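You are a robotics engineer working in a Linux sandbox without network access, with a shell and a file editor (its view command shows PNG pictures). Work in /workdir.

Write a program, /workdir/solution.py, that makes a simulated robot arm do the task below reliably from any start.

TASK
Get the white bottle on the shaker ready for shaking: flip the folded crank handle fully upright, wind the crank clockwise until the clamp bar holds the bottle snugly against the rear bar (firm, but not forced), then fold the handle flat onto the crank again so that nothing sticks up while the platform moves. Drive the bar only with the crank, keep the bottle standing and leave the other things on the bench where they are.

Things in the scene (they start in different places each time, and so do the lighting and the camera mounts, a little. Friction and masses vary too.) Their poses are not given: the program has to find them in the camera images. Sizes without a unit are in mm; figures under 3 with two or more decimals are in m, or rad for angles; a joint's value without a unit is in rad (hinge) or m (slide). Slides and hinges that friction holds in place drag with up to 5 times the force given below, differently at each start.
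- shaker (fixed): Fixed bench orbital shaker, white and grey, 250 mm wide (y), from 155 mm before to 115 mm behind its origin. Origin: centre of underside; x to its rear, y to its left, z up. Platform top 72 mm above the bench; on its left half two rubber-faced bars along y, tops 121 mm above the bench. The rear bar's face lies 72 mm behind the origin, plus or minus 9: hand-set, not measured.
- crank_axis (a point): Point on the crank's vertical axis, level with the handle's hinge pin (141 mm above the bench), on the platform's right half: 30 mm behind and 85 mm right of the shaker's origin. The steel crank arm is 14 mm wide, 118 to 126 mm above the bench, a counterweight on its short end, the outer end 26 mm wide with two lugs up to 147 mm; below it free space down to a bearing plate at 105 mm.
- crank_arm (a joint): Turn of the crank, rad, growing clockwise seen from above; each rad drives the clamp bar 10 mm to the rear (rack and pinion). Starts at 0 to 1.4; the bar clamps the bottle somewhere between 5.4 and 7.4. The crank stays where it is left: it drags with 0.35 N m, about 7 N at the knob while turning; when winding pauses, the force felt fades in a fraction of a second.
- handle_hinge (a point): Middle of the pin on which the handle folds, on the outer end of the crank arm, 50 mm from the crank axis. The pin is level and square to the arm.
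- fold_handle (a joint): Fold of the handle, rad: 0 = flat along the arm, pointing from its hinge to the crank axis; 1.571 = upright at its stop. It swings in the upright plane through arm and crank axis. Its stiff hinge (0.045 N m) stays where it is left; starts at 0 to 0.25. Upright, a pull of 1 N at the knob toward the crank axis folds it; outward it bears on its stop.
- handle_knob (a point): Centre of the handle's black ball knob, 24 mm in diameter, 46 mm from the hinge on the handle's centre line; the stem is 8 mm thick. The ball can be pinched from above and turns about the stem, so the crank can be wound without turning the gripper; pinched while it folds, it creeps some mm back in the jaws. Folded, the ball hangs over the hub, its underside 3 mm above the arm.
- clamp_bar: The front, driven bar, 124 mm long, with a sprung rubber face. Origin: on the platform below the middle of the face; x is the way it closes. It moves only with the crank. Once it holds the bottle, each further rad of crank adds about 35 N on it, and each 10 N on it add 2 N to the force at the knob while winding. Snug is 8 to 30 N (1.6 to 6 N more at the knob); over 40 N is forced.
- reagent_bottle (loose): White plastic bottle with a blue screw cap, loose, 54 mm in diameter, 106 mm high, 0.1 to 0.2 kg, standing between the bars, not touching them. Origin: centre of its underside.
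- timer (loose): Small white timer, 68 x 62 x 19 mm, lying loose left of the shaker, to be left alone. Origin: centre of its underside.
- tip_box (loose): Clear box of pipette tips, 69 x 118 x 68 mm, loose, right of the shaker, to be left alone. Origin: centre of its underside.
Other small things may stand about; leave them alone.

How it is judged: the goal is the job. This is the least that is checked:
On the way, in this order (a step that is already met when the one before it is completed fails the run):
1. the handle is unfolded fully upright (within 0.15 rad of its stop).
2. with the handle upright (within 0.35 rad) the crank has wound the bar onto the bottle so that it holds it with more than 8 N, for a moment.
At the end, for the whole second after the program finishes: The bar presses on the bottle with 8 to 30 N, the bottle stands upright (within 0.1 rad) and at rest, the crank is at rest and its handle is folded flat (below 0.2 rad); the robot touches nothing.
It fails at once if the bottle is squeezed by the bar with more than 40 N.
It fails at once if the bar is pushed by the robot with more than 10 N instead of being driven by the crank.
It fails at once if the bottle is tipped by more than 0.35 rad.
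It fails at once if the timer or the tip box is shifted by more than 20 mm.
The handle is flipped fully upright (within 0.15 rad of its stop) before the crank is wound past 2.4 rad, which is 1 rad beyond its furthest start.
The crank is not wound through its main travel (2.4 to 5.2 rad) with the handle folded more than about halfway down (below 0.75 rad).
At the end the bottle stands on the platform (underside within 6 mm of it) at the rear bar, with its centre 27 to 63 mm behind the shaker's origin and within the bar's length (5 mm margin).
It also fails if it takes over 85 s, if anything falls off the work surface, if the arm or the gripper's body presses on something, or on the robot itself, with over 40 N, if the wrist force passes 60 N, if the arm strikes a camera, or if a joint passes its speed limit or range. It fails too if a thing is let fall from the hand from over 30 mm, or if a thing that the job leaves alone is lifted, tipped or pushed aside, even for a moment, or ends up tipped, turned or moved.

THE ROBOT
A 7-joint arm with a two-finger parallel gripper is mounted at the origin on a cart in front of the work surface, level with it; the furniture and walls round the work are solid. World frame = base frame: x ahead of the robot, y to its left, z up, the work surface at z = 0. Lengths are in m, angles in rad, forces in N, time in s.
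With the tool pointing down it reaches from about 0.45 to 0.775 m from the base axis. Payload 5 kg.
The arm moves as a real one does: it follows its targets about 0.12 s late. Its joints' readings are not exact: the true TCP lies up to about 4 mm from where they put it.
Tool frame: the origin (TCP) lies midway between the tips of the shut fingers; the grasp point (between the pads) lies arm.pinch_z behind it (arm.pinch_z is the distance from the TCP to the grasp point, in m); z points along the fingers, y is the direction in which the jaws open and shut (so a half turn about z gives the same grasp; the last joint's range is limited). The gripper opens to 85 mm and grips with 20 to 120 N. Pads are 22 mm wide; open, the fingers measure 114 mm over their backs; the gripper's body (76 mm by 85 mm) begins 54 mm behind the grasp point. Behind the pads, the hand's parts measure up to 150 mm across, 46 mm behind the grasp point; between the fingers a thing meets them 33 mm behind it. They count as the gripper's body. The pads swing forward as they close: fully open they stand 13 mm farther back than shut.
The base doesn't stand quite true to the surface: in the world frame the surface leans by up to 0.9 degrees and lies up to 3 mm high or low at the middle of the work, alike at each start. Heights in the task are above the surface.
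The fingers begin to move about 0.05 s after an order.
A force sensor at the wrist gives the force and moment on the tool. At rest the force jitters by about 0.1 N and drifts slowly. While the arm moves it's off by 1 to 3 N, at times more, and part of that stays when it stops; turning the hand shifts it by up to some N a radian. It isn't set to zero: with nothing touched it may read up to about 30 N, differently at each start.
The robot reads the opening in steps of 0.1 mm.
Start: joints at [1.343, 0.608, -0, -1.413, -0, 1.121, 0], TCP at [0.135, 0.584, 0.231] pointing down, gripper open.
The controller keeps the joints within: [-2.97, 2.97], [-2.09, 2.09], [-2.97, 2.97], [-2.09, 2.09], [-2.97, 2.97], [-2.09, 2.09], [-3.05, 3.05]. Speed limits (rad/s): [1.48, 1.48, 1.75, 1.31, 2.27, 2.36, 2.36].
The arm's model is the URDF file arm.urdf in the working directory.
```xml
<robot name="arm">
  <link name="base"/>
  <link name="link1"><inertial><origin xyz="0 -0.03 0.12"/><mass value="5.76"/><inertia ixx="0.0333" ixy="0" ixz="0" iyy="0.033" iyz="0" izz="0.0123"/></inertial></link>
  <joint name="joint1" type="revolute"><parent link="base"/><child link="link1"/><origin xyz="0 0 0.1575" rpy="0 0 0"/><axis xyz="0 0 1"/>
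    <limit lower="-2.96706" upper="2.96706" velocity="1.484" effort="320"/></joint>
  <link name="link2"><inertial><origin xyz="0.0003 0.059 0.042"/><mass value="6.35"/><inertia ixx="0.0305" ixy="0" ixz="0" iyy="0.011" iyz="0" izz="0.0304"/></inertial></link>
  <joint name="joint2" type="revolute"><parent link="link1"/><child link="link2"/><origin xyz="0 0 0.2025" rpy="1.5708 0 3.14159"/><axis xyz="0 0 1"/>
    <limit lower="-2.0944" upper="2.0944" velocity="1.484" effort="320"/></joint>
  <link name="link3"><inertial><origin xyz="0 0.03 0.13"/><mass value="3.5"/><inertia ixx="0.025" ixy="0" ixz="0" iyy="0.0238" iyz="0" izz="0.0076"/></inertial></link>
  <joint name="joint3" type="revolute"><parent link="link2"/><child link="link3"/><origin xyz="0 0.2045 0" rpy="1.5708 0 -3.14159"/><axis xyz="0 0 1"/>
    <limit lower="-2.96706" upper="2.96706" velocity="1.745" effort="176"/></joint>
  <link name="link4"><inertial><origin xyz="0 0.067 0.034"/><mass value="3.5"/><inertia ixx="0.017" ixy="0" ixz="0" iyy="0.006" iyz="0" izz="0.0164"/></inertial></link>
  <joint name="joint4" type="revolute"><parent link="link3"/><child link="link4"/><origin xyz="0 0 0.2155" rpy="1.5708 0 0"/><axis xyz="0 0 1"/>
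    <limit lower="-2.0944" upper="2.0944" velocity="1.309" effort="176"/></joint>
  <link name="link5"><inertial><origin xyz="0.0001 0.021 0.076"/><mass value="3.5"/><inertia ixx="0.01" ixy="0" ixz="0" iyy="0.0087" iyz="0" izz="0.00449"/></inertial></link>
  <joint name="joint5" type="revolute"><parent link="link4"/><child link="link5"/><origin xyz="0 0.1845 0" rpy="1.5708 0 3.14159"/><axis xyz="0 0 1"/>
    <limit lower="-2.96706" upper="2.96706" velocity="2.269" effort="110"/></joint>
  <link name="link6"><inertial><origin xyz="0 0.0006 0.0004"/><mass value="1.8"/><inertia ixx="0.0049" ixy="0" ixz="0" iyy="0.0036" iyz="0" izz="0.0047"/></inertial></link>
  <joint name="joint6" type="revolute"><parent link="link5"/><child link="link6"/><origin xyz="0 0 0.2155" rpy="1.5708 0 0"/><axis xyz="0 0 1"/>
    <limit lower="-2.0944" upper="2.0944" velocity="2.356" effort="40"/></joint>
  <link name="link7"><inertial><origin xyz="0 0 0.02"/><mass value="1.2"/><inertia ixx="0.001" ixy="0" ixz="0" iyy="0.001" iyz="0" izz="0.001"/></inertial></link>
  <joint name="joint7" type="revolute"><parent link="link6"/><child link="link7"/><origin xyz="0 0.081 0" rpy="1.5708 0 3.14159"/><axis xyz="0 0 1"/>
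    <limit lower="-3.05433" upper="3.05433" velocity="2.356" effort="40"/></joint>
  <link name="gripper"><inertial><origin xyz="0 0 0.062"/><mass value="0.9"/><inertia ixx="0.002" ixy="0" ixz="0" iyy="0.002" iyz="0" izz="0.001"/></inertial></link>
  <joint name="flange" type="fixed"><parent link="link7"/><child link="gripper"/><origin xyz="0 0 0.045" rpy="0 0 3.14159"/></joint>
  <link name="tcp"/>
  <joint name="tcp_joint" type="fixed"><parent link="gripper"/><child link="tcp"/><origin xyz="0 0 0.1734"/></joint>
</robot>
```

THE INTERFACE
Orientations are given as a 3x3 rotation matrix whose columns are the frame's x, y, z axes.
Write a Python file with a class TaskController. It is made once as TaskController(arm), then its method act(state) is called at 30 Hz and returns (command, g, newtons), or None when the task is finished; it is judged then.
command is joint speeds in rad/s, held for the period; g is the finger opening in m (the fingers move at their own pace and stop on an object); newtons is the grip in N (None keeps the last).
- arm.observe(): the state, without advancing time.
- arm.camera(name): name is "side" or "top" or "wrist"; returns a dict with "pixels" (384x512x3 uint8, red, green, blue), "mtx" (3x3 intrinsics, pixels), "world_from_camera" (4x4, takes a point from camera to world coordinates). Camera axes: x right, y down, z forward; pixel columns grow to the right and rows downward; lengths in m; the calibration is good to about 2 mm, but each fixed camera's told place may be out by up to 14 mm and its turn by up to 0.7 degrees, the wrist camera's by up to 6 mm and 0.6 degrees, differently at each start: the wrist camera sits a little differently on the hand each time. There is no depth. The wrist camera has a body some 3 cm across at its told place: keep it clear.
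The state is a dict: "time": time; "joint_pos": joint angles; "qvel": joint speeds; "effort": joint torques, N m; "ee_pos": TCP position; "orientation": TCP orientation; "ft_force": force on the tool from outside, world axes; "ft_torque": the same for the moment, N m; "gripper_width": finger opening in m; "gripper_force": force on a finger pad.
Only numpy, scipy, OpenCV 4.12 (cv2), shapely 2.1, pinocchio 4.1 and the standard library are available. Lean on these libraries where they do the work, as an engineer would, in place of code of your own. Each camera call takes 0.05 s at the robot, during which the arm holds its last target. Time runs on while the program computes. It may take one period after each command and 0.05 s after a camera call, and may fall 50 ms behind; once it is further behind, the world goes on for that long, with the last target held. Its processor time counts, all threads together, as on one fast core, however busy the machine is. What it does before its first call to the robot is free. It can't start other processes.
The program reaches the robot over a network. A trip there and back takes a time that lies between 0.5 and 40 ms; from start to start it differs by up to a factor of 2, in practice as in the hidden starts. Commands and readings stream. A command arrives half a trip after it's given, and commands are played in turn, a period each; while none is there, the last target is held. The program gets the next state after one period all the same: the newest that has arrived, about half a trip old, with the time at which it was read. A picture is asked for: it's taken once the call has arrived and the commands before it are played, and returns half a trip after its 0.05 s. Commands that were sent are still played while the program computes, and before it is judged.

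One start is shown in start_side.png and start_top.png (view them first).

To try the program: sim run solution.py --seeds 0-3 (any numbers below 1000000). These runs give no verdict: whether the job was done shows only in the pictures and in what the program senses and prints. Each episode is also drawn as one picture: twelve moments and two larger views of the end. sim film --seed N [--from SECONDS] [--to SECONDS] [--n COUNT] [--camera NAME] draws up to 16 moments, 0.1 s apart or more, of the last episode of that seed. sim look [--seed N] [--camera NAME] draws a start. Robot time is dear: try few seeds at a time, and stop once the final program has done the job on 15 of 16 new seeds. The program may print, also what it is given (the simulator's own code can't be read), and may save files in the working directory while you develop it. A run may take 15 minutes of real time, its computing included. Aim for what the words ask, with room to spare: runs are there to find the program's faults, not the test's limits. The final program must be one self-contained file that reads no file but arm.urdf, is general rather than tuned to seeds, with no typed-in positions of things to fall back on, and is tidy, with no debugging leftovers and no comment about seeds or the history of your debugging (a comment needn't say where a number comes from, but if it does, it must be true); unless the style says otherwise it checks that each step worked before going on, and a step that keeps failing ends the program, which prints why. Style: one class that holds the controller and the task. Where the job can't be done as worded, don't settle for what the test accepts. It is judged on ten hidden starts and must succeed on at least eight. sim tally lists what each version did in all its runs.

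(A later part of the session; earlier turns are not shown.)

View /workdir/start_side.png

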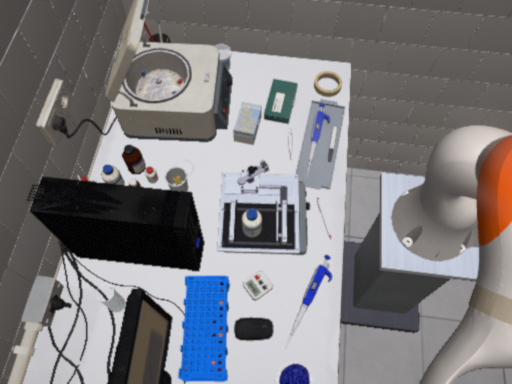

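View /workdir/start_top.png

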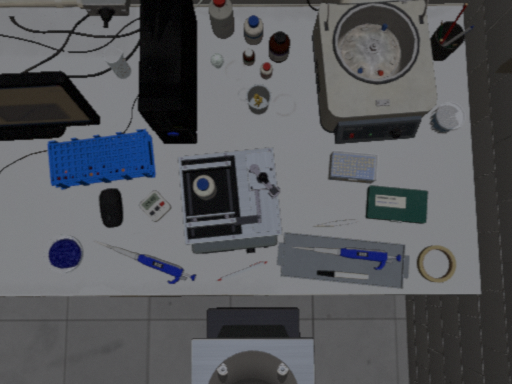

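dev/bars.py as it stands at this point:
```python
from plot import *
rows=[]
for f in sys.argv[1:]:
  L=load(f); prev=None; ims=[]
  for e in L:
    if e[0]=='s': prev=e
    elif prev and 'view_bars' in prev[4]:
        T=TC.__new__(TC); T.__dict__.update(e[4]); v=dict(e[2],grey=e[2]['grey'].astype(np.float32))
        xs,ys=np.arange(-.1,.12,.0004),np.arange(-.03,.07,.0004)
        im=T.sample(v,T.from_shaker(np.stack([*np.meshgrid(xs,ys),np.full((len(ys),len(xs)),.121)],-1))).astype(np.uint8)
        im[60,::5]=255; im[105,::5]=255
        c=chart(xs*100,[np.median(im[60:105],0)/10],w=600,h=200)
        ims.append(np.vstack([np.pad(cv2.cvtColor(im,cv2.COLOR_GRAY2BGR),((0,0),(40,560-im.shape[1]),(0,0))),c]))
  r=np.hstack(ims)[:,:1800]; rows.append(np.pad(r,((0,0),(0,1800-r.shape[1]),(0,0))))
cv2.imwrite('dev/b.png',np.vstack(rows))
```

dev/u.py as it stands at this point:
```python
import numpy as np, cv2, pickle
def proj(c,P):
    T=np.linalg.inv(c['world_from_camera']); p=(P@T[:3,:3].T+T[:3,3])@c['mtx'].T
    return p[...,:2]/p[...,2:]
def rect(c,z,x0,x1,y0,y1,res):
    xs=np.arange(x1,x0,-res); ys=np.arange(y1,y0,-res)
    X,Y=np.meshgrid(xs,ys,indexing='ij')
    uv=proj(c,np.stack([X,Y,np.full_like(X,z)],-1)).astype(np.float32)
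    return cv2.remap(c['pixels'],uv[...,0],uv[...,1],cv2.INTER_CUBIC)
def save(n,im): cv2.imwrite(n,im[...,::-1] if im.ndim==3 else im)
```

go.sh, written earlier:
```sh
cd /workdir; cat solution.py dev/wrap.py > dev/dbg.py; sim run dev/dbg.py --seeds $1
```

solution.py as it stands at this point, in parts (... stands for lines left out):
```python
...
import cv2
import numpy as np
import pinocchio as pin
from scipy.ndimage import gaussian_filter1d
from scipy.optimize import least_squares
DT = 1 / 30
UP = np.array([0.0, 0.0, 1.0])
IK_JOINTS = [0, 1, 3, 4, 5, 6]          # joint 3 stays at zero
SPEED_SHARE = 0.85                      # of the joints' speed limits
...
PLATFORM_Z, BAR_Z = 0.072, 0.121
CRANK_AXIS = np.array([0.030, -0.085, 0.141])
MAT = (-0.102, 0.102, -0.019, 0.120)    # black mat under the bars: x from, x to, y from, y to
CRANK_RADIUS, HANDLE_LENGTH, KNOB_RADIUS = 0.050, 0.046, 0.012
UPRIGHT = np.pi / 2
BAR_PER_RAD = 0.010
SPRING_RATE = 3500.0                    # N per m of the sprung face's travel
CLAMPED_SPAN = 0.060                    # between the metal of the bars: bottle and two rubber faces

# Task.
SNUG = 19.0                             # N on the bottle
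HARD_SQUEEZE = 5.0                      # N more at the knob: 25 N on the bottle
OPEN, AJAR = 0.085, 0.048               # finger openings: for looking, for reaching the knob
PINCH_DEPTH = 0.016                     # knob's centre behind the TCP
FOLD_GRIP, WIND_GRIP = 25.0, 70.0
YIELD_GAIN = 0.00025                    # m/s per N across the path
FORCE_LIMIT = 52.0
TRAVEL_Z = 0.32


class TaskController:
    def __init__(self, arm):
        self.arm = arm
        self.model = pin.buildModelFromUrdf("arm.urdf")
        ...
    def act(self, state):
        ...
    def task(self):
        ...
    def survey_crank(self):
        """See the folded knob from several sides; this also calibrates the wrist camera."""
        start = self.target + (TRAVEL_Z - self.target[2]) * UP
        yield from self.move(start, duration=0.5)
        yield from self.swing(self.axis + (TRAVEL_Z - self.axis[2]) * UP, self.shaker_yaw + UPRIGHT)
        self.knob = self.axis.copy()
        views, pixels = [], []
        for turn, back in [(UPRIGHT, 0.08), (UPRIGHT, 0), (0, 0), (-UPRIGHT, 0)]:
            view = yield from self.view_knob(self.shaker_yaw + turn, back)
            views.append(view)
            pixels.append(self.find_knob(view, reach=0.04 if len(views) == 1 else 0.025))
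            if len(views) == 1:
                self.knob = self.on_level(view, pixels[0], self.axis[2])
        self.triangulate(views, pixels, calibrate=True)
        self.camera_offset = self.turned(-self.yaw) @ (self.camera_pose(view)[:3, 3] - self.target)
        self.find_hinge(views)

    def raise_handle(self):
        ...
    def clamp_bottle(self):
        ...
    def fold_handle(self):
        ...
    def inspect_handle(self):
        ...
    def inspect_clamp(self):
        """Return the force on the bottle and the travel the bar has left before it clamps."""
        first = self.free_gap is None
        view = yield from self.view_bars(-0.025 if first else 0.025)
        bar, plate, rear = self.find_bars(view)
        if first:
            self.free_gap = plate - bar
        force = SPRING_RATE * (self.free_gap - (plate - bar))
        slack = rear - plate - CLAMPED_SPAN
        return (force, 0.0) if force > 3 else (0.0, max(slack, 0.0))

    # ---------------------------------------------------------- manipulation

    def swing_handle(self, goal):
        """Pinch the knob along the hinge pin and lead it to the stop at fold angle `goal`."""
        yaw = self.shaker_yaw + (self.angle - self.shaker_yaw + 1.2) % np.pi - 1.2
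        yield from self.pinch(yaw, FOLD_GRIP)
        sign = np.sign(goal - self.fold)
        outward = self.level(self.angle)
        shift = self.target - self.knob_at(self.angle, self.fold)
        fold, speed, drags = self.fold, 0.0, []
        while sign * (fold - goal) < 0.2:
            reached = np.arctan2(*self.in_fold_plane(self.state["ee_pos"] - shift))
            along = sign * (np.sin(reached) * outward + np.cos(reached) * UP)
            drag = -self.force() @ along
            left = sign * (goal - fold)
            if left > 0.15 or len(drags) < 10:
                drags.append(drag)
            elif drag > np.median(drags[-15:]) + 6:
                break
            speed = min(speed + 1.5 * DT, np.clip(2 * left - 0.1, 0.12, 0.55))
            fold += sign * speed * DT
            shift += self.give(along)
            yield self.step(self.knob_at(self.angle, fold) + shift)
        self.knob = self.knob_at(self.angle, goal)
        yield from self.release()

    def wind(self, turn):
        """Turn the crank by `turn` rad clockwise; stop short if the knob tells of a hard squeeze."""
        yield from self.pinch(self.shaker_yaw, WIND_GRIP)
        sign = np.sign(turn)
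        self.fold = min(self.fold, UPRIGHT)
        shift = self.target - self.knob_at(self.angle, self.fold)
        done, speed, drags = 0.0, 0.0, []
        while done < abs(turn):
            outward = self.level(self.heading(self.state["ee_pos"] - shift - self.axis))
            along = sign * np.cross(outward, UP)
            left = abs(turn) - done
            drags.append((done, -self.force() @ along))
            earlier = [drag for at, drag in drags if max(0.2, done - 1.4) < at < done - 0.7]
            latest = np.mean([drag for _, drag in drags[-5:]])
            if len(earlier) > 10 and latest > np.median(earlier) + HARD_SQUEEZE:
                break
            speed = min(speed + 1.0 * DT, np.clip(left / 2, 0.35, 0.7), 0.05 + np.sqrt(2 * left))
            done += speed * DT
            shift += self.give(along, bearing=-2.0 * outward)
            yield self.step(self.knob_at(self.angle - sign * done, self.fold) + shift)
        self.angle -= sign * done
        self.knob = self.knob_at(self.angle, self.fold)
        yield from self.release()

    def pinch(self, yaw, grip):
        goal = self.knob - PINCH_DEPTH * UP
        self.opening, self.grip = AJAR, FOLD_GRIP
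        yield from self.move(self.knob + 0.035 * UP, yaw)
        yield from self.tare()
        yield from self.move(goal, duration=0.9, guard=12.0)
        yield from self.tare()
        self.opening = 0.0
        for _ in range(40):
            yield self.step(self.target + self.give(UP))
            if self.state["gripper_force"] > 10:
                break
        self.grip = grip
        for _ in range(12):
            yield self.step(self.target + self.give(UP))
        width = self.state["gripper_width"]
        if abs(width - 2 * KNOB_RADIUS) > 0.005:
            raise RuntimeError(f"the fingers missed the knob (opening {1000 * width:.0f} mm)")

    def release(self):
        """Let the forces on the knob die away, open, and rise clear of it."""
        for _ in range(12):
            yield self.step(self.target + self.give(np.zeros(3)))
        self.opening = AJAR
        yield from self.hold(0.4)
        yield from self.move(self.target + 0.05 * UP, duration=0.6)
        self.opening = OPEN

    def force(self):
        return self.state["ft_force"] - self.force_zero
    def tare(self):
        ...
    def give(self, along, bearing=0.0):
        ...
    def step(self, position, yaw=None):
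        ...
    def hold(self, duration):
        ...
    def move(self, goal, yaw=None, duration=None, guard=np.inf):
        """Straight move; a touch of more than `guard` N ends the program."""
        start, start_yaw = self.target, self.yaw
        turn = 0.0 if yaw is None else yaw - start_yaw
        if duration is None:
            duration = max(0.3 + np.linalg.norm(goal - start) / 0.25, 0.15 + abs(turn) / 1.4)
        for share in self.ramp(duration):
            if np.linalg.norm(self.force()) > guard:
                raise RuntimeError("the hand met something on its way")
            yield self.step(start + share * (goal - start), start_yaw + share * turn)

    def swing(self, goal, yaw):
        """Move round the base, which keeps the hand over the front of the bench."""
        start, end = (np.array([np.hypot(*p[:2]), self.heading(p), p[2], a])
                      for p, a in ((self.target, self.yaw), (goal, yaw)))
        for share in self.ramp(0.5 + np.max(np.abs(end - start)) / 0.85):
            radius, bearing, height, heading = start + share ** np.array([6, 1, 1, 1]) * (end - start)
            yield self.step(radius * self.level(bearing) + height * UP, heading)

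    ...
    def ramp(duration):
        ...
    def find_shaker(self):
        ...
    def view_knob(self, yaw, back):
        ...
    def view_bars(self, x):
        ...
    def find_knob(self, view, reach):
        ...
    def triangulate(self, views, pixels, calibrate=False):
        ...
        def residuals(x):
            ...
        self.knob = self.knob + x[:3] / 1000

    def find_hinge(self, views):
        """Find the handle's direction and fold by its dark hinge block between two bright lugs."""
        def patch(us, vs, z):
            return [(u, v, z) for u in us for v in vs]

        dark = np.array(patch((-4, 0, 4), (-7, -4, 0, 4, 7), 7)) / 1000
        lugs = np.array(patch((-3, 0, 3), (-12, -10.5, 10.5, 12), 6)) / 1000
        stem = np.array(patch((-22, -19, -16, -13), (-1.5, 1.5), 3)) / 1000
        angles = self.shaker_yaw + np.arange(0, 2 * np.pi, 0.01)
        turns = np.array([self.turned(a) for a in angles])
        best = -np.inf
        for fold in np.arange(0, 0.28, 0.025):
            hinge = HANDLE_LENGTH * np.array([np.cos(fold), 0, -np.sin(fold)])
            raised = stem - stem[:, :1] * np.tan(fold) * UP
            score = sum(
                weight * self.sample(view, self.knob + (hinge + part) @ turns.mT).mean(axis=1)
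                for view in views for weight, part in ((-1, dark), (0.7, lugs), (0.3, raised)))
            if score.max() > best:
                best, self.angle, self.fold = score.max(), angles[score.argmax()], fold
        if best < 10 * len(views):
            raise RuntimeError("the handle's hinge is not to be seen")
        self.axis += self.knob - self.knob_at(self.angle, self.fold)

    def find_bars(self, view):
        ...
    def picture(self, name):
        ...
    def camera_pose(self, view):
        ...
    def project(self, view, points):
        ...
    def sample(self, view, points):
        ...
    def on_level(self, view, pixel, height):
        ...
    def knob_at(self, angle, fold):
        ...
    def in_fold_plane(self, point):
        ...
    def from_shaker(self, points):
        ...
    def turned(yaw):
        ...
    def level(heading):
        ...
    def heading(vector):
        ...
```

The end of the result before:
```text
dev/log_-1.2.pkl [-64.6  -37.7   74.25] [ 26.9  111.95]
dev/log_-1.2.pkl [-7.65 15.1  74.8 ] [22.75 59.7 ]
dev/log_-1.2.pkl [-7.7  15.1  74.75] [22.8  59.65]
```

```bash
cd /workdir; sed -i 's/^CLAMPED_SPAN = 0.060 /CLAMPED_SPAN = 0.0597/' solution.py; rm dev/log_*; sh dev/go.sh 1-4; python dev/plot.py $(ls -tr dev/log_*);  python dev/bars.py $(ls -tr dev/log_*)
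```

View /workdir/dev/a.png

```text
seed 1: ran (54.78 s, 0.1 s of it while the program computed)
  peaks (forces smoothed over 0.04 s; joint_speed as a share of its limit): {'wrist_N': 16.57, 'joint_speed': 0.84}
  printed:
    log dev/log_-9.1.pkl
    7.6 axis [ 0.581  -0.0172  0.142 ] yaw 0.27 ang 3.71 fold 0.25 [ 0.0039 -0.0032 -0.0011  0.0011  0.0003  0.0062]
    19.8 knob dev [-1.3335 -0.2174  3.1537] fold 1.592 dang -0.017 miss [-0.0465 -0.05    3.1644]
    20.7 bars [-75.35 -48.8   75.95] gap 26.55 span 124.75
    39.7 knob dev [-0.7441 -3.6489 -0.355 ] fold 1.594 dang 0.071 miss [ 0.008   0.001  -0.3422]
    40.4 bars [-5.65 16.8  76.35] gap 22.45 span 59.55
    52.6 knob dev [-0.3931 -0.5403 -0.0204] fold -0.000 dang 0.000 miss [-0.3931 -0.5403  0.0002]
    53.4 bars [-5.7 16.8 76.3] gap 22.50 span 59.50
    done: clamp 14.2 N, handle at -0.00 rad
seed 2: ran (52.28 s, 0.07 s of it while the program computed)
  peaks (forces smoothed over 0.04 s; joint_speed as a share of its limit): {'wrist_N': 15.13, 'joint_speed': 0.84}
  printed:
    log dev/log_-13.6.pkl
    7.8 axis [ 0.5256 -0.1056  0.1404] yaw -0.27 ang 2.84 fold 0.20 [-0.0013 -0.0046 -0.0015  0.0024 -0.0017  0.003 ]
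    20.1 knob dev [-1.3069  0.0834  1.9182] fold 1.595 dang 0.012 miss [-0.0392  0.0246  1.9314]
    20.8 bars [-68.75 -41.95  69.9 ] gap 26.80 span 111.85
    37.9 knob dev [-1.0547 -2.7661  0.2308] fold 1.593 dang 0.055 miss [-0.0054 -0.0001  0.2423]
    38.8 bars [-12.05  10.05  69.85] gap 22.10 span 59.80
    50.1 knob dev [-0.3343  0.2033  0.7672] fold 0.017 dang 0.000 miss [-0.3278  0.2034 -0.0054]
    50.9 bars [-12.1    9.85  69.85] gap 21.95 span 60.00
    done: clamp 17.0 N, handle at 0.02 rad
seed 3: ran (56.29 s, 0.08 s of it while the program computed)
  peaks (forces smoothed over 0.04 s; joint_speed as a share of its limit): {'wrist_N': 16.41, 'joint_speed': 0.84}
  printed:
    log dev/log_+3.7.pkl
    8.0 axis [ 0.5425 -0.1056  0.1433] yaw 0.03 ang 3.60 fold 0.18 [ 0.0002 -0.0007 -0.0002 -0.0002 -0.0018  0.006 ]
    20.5 knob dev [-1.1474 -0.2862  3.1235] fold 1.594 dang -0.006 miss [-0.0649 -0.034   3.136 ]
    21.4 bars [-76.15 -49.8   77.4 ] gap 26.35 span 127.20
    40.7 knob dev [-2.76   -3.031  -0.1797] fold 1.593 dang 0.079 miss [ 0.0033 -0.0016 -0.1685]
    41.5 bars [-4.15 17.9  77.75] gap 22.05 span 59.85
    54.2 knob dev [-0.3925 -0.2154  0.4281] fold 0.009 dang 0.000 miss [-0.3907 -0.2163 -0.0024]
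    54.9 bars [-4.2  17.85 77.7 ] gap 22.05 span 59.85
    done: clamp 15.0 N, handle at 0.01 rad
seed 4: ran (63.86 s, 0.1 s of it while the program computed)
  peaks (forces smoothed over 0.04 s; joint_speed as a share of its limit): {'wrist_N': 15.8, 'joint_speed': 0.84}
  printed:
    log dev/log_-11.9.pkl
    7.9 axis [ 0.559  -0.0821  0.1377] yaw -0.27 ang 3.00 fold 0.28 [ 0.0003 -0.0003 -0.0001 -0.0005 -0.0025  0.0082]
    19.9 knob dev [-1.2878  0.2678  1.3622] fold 1.598 dang 0.005 miss [-0.0345  0.0148  1.3792]
    20.7 bars [-70.25 -43.4   80.15] gap 26.85 span 123.55
    39.5 knob dev [-4.0567 -1.5399  0.2374] fold 1.589 dang 0.084 miss [-0.0026  0.0037  0.2452]
    40.2 bars [-2.05 20.95 80.3 ] gap 23.00 span 59.35
    48.0 knob dev [-2.7711 -0.6216  0.1873] fold 1.586 dang 0.055 miss [-0.0014  0.0026  0.1926]
    48.7 bars [-0.95 21.05 80.3 ] gap 22.00 span 59.25
    61.7 knob dev [-0.4263  0.1528  0.7924] fold 0.017 dang 0.000 miss [-0.423   0.1467 -0.0057]
    62.5 bars [-1.1 21.  80.3] gap 22.10 span 59.30
    done: clamp 16.6 N, handle at 0.02 rad
seed 1 drawn, picture: /workdir/pics/film_11_1.png
seed 2 drawn, picture: /workdir/pics/film_11_2.png
seed 3 drawn, picture: /workdir/pics/film_11_3.png
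seed 4 drawn, picture: /workdir/pics/film_11_4.png
4 run
```

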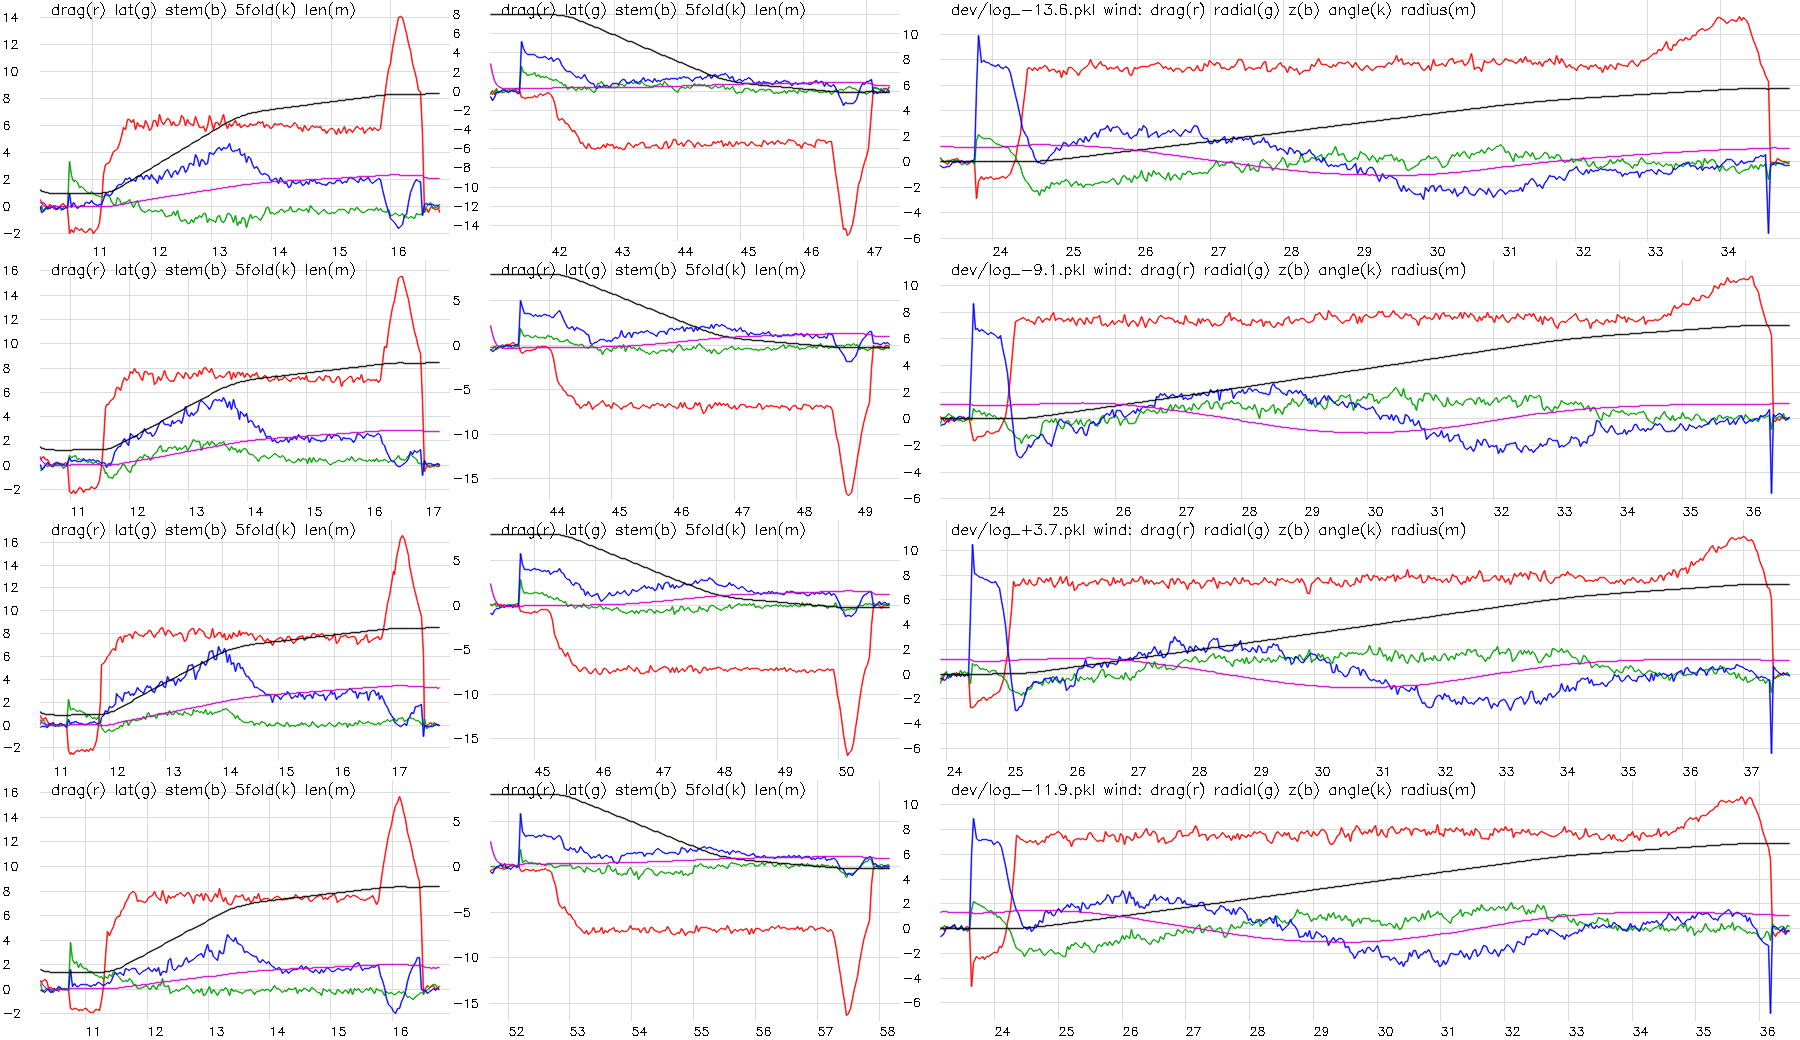

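```bash
cd /workdir/dev; python -c "
from u import *
d=pickle.load(open('p0.pkl','rb'))
R=[]
for z in [.1,.18,.24]:
    ims=[rect(d[n],z,.6,.9,-.5,.3,.001) for n in ['top','side']]
    for im in ims: im[::50,::3]=(255,0,0); im[::3,::100]=(255,0,0)
    R.append(np.hstack(ims))
save('a.png',np.vstack(R))"
```

View /workdir/dev/a.png

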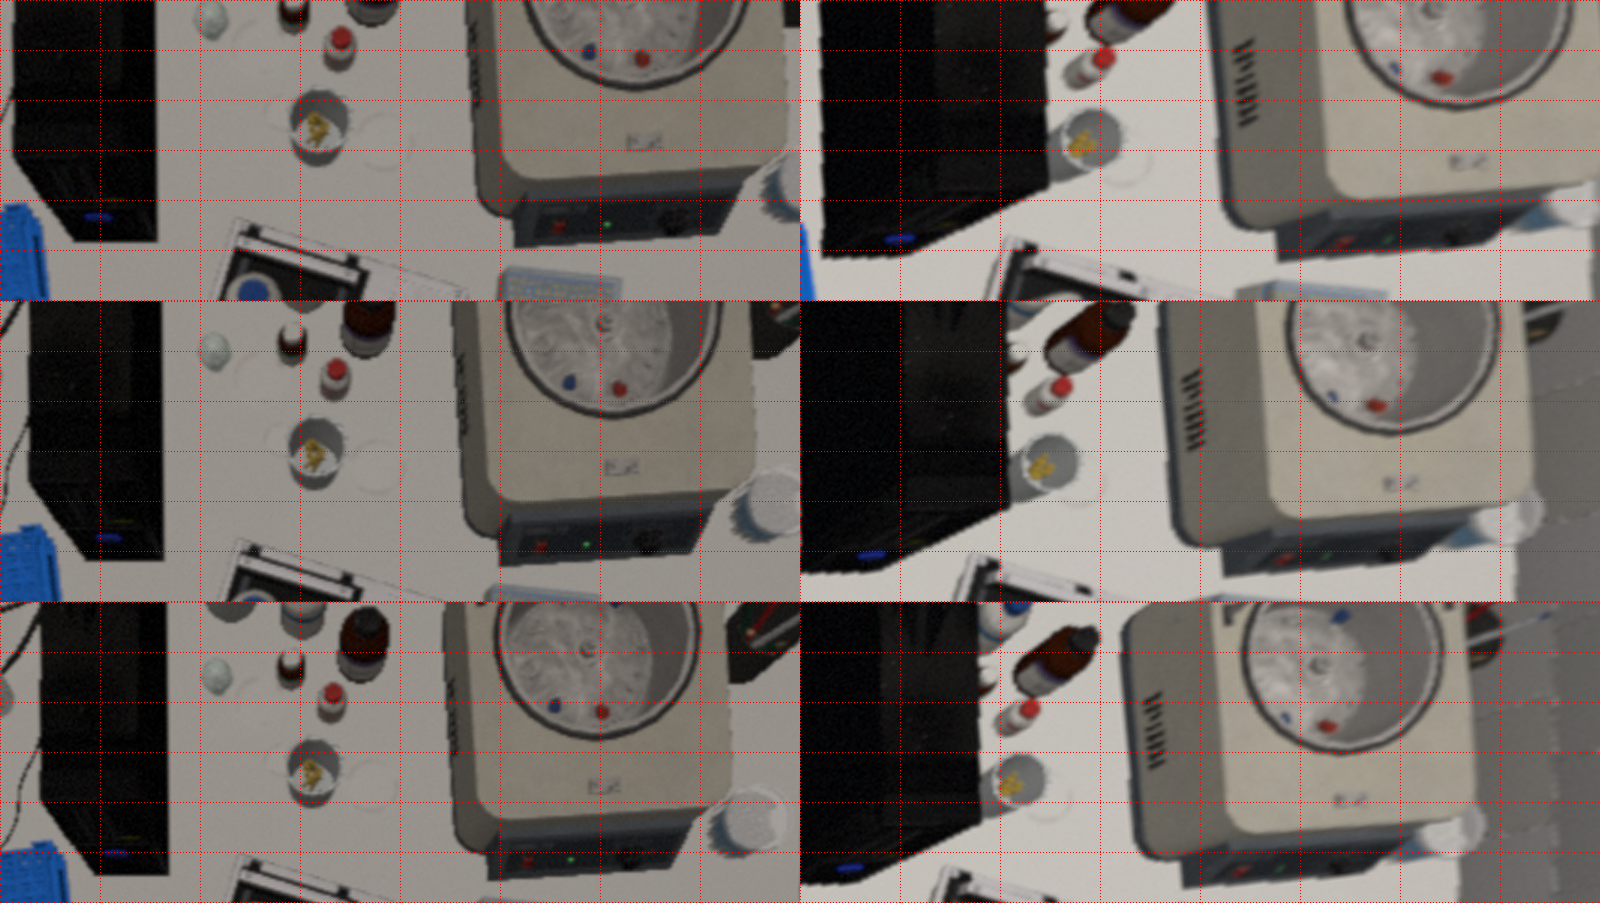

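```bash
cd /workdir; python - <<'E'
s=open('solution.py').read()
def rep(a,b):
    global s
    assert s.count(a)==1,a
    s=s.replace(a,b)
rep("TRAVEL_Z = 0.32","TRAVEL_Z = 0.37                         # TCP height that clears the things on the bench")
rep("FORCE_LIMIT = 52.0\n","FLEX = 0.006                            # rad the crank lags behind the hand, per N at the knob\nSTOP_FORCE = 6.0                        # N above the hinge's drag that tell of its stop\nFORCE_LIMIT = 52.0\n")
rep("np.median(drags[-15:]) + 6","np.median(drags[-15:]) + STOP_FORCE")
rep("start + share ** np.array([6, 1, 1, 1]) * (end - start)","start + share * (end - start)")
rep("yield from self.move(start, duration=0.5)","yield from self.move(start)")
rep("-0.025 if first","-0.035 if first")
rep("(-7, -4, 0, 4, 7), 7)","(-7, -4, 0, 4, 7), 9.5)")
rep("(-12, -10.5, 10.5, 12), 6)","(-12, -10.5, 10.5, 12), 8.5)")
rep("(-1.5, 1.5), 3)","(-1.5, 1.5), 4)")
rep('''        slack = rear - plate - CLAMPED_SPAN
        return (force, 0.0) if force > 3 else (0.0, max(slack, 0.0))
''','''        slack = rear - plate - CLAMPED_SPAN
        if force < 4:
            return 0.0, max(slack, 0.0)
        if abs(slack) > 0.004:
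            raise RuntimeError("the bar presses, but not on the standing bottle")
        return force, 0.0
''')
rep('''        yield from self.pinch(yaw, FOLD_GRIP)
''','''        if not (yield from self.pinch(yaw, FOLD_GRIP)):
            return
''')
a=s.index('    def wind('); b=s.index('    def release(')
s=s[:a]+'''    def wind(self, turn):
        """Turn the crank by `turn` rad clockwise; stop short if the knob tells of a hard squeeze."""
        if not (yield from self.pinch(self.shaker_yaw, WIND_GRIP)):
            return
        sign, fold = np.sign(turn), min(self.fold, UPRIGHT)
        shift = self.target - self.knob_at(self.angle, fold)
        led, done, speed, drags = 0.0, 0.0, 0.0, []
        while done < abs(turn):
            outward = self.level(self.heading(self.state["ee_pos"] - shift - self.axis))
            along = sign * np.cross(outward, UP)
            drags.append((led, -self.force() @ along))
            latest = np.mean([drag for _, drag in drags[-5:]])
            earlier = [drag for at, drag in drags if max(0.2, led - 1.4) < at < led - 0.7]
            if len(earlier) > 10 and latest > np.median(earlier) + HARD_SQUEEZE:
                break
            left = abs(turn) - done
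            speed = min(speed + DT, np.clip(left / 2, 0.35, 0.7), 0.05 + np.sqrt(2 * left))
            led += speed * DT
            done = led - FLEX * max(latest, 0.0)
            shift += self.give(along, bearing=-2.0 * outward)   # keeps the handle on its stop
            yield self.step(self.knob_at(self.angle - sign * led, fold) + shift)
        self.angle -= sign * done
        self.knob = self.knob_at(self.angle, fold)
        yield from self.release()

    def pinch(self, yaw, grip):
        """Take the knob from above. Returns whether it is held; if not, the hand is clear again."""
        self.opening, self.grip = AJAR, FOLD_GRIP
        yield from self.move(self.knob + 0.035 * UP, yaw)
        yield from self.tare()
        if (yield from self.move(self.knob - PINCH_DEPTH * UP, duration=0.9, guard=10.0)):
            yield from self.tare()
            self.opening = 0.0
            for _ in range(40):
                yield self.step(self.target + self.give(UP))
                if self.state["gripper_force"] > 10:
                    break
            self.grip = grip
            for _ in range(12):
                yield self.step(self.target + self.give(UP))
            if abs(self.state["gripper_width"] - 2 * KNOB_RADIUS) < 0.005:
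                return True
        print("missed the knob")
        self.opening = AJAR
        yield from self.move(self.knob + 0.035 * UP, duration=1.0)
        self.opening = OPEN
        return False

'''+s[b:]
rep('''"""Straight move; a touch of more than `guard` N ends the program."""''','''"""Straight move. Returns False if a touch of more than `guard` N cut it short."""''')
rep('''                raise RuntimeError("the hand met something on its way")
            yield self.step(start + share * (goal - start), start_yaw + share * turn)
''','''                return False
            yield self.step(start + share * (goal - start), start_yaw + share * turn)
        return True
''')
open('solution.py','w').write(s)
E
mkdir -p dev/old; mv dev/log_* dev/old; sh dev/go.sh 5-8; python dev/plot.py $(ls -tr dev/log_*);  python dev/bars.py $(ls -tr dev/log_*)
```

View /workdir/dev/a.png

View /workdir/dev/b.png

```text
seed 5: ran (51.62 s, 0.11 s of it while the program computed)
  peaks (forces smoothed over 0.04 s; joint_speed as a share of its limit): {'wrist_N': 14.89, 'joint_speed': 0.84}
  printed:
    log dev/log_-8.7.pkl
    8.4 axis [ 0.5633 -0.0485  0.1367] yaw -0.15 ang 2.37 fold 0.28 [-0.0017  0.0027  0.0009 -0.0019 -0.0015  0.0016]
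    20.8 knob dev [-1.2071  1.1435  4.2517] fold 1.603 dang 0.005 miss [-0.085   0.1108  4.2763]
    21.6 bars [-64.45 -37.65  65.05] gap 26.80 span 102.70
    37.6 knob dev [-1.4614  1.1605  0.1904] fold 1.586 dang -0.034 miss [-0.0027 -0.0014  0.1959]
    38.5 bars [-16.     5.8   65.25] gap 21.80 span 59.45
    49.5 knob dev [-0.6824  0.6085  0.3288] fold 0.007 dang 0.000 miss [-0.6813  0.6091 -0.0023]
    50.3 bars [-16.1    5.65  65.2 ] gap 21.75 span 59.55
    done: clamp 17.7 N, handle at 0.01 rad
seed 6: ran (56.82 s, 0.11 s of it while the program computed)
  peaks (forces smoothed over 0.04 s; joint_speed as a share of its limit): {'wrist_N': 16.57, 'joint_speed': 0.84}
  printed:
    log dev/log_+7.0.pkl
    8.4 axis [ 0.5546 -0.0975  0.1425] yaw -0.06 ang 3.56 fold 0.15 [-0.0013 -0.0012 -0.0004 -0.0001 -0.003   0.0068]
    21.1 knob dev [-0.183   0.6294  6.0917] fold 1.570 dang -0.013 miss [0.005  0.0018 6.0917]
    22.0 bars [-72.95 -46.4   79.35] gap 26.55 span 125.75
    41.2 knob dev [-1.2693 -0.0068 -0.4697] fold 1.594 dang 0.012 miss [ 0.0093 -0.0052 -0.4573]
    42.0 bars [-1.6  20.55 79.95] gap 22.15 span 59.40
    54.7 knob dev [-0.4961 -0.1624  0.1764] fold 0.004 dang 0.000 miss [-0.4958 -0.1626 -0.0014]
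    55.5 bars [-1.75 20.55 79.85] gap 22.30 span 59.30
    done: clamp 14.9 N, handle at 0.00 rad
seed 7: ran (56.16 s, 0.12 s of it while the program computed)
  peaks (forces smoothed over 0.04 s; joint_speed as a share of its limit): {'wrist_N': 13.93, 'joint_speed': 0.84}
  printed:
    log dev/log_-4.1.pkl
    8.3 axis [ 0.5512 -0.0387  0.1399] yaw -0.15 ang 3.07 fold 0.20 [ 0.0017 -0.0016 -0.0005 -0.0004 -0.002   0.0097]
    20.9 knob dev [-1.4799  0.1407  4.9692] fold 1.600 dang 0.004 miss [-0.1409  0.0312  4.9884]
    21.7 bars [-68.4  -41.4   81.95] gap 27.00 span 123.35
    40.6 knob dev [-1.333   0.1588 -0.0796] fold 1.593 dang 0.017 miss [ 0.001  -0.0011 -0.0684]
    41.3 bars [ 0.6  22.55 82.15] gap 21.95 span 59.60
    54.0 knob dev [-0.7151  0.2073  0.8871] fold 0.020 dang 0.000 miss [-0.7092  0.2008 -0.0123]
    54.8 bars [ 0.5  22.7  82.05] gap 22.20 span 59.35
    done: clamp 16.8 N, handle at 0.02 rad
seed 8: ran (53.14 s, 0.1 s of it while the program computed)
  peaks (forces smoothed over 0.04 s; joint_speed as a share of its limit): {'wrist_N': 16.19, 'joint_speed': 0.84}
  printed:
    log dev/log_+6.4.pkl
    8.3 axis [ 0.5647 -0.0183  0.14  ] yaw 0.18 ang 3.06 fold 0.18 [ 0.0012 -0.0021 -0.0007  0.001  -0.0001  0.0025]
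    20.9 knob dev [-1.2933 -0.168   4.6497] fold 1.597 dang 0.001 miss [-0.1195 -0.0119  4.6649]
    21.7 bars [-68.4  -41.9   69.25] gap 26.50 span 111.15
    38.9 knob dev [-1.2394  0.0336  0.3746] fold 1.591 dang -0.016 miss [-0.006  -0.0049  0.384 ]
    39.7 bars [-11.5   10.    69.45] gap 21.50 span 59.45
    51.0 knob dev [-0.5342 -0.2039  0.3843] fold 0.008 dang 0.000 miss [-0.533  -0.2029 -0.0046]
    51.8 bars [-11.55  10.    69.4 ] gap 21.55 span 59.40
    done: clamp 17.3 N, handle at 0.01 rad
seed 5 drawn, picture: /workdir/pics/film_15_5.png
seed 6 drawn, picture: /workdir/pics/film_15_6.png
seed 7 drawn, picture: /workdir/pics/film_15_7.png
seed 8 drawn, picture: /workdir/pics/film_15_8.png
4 run
```

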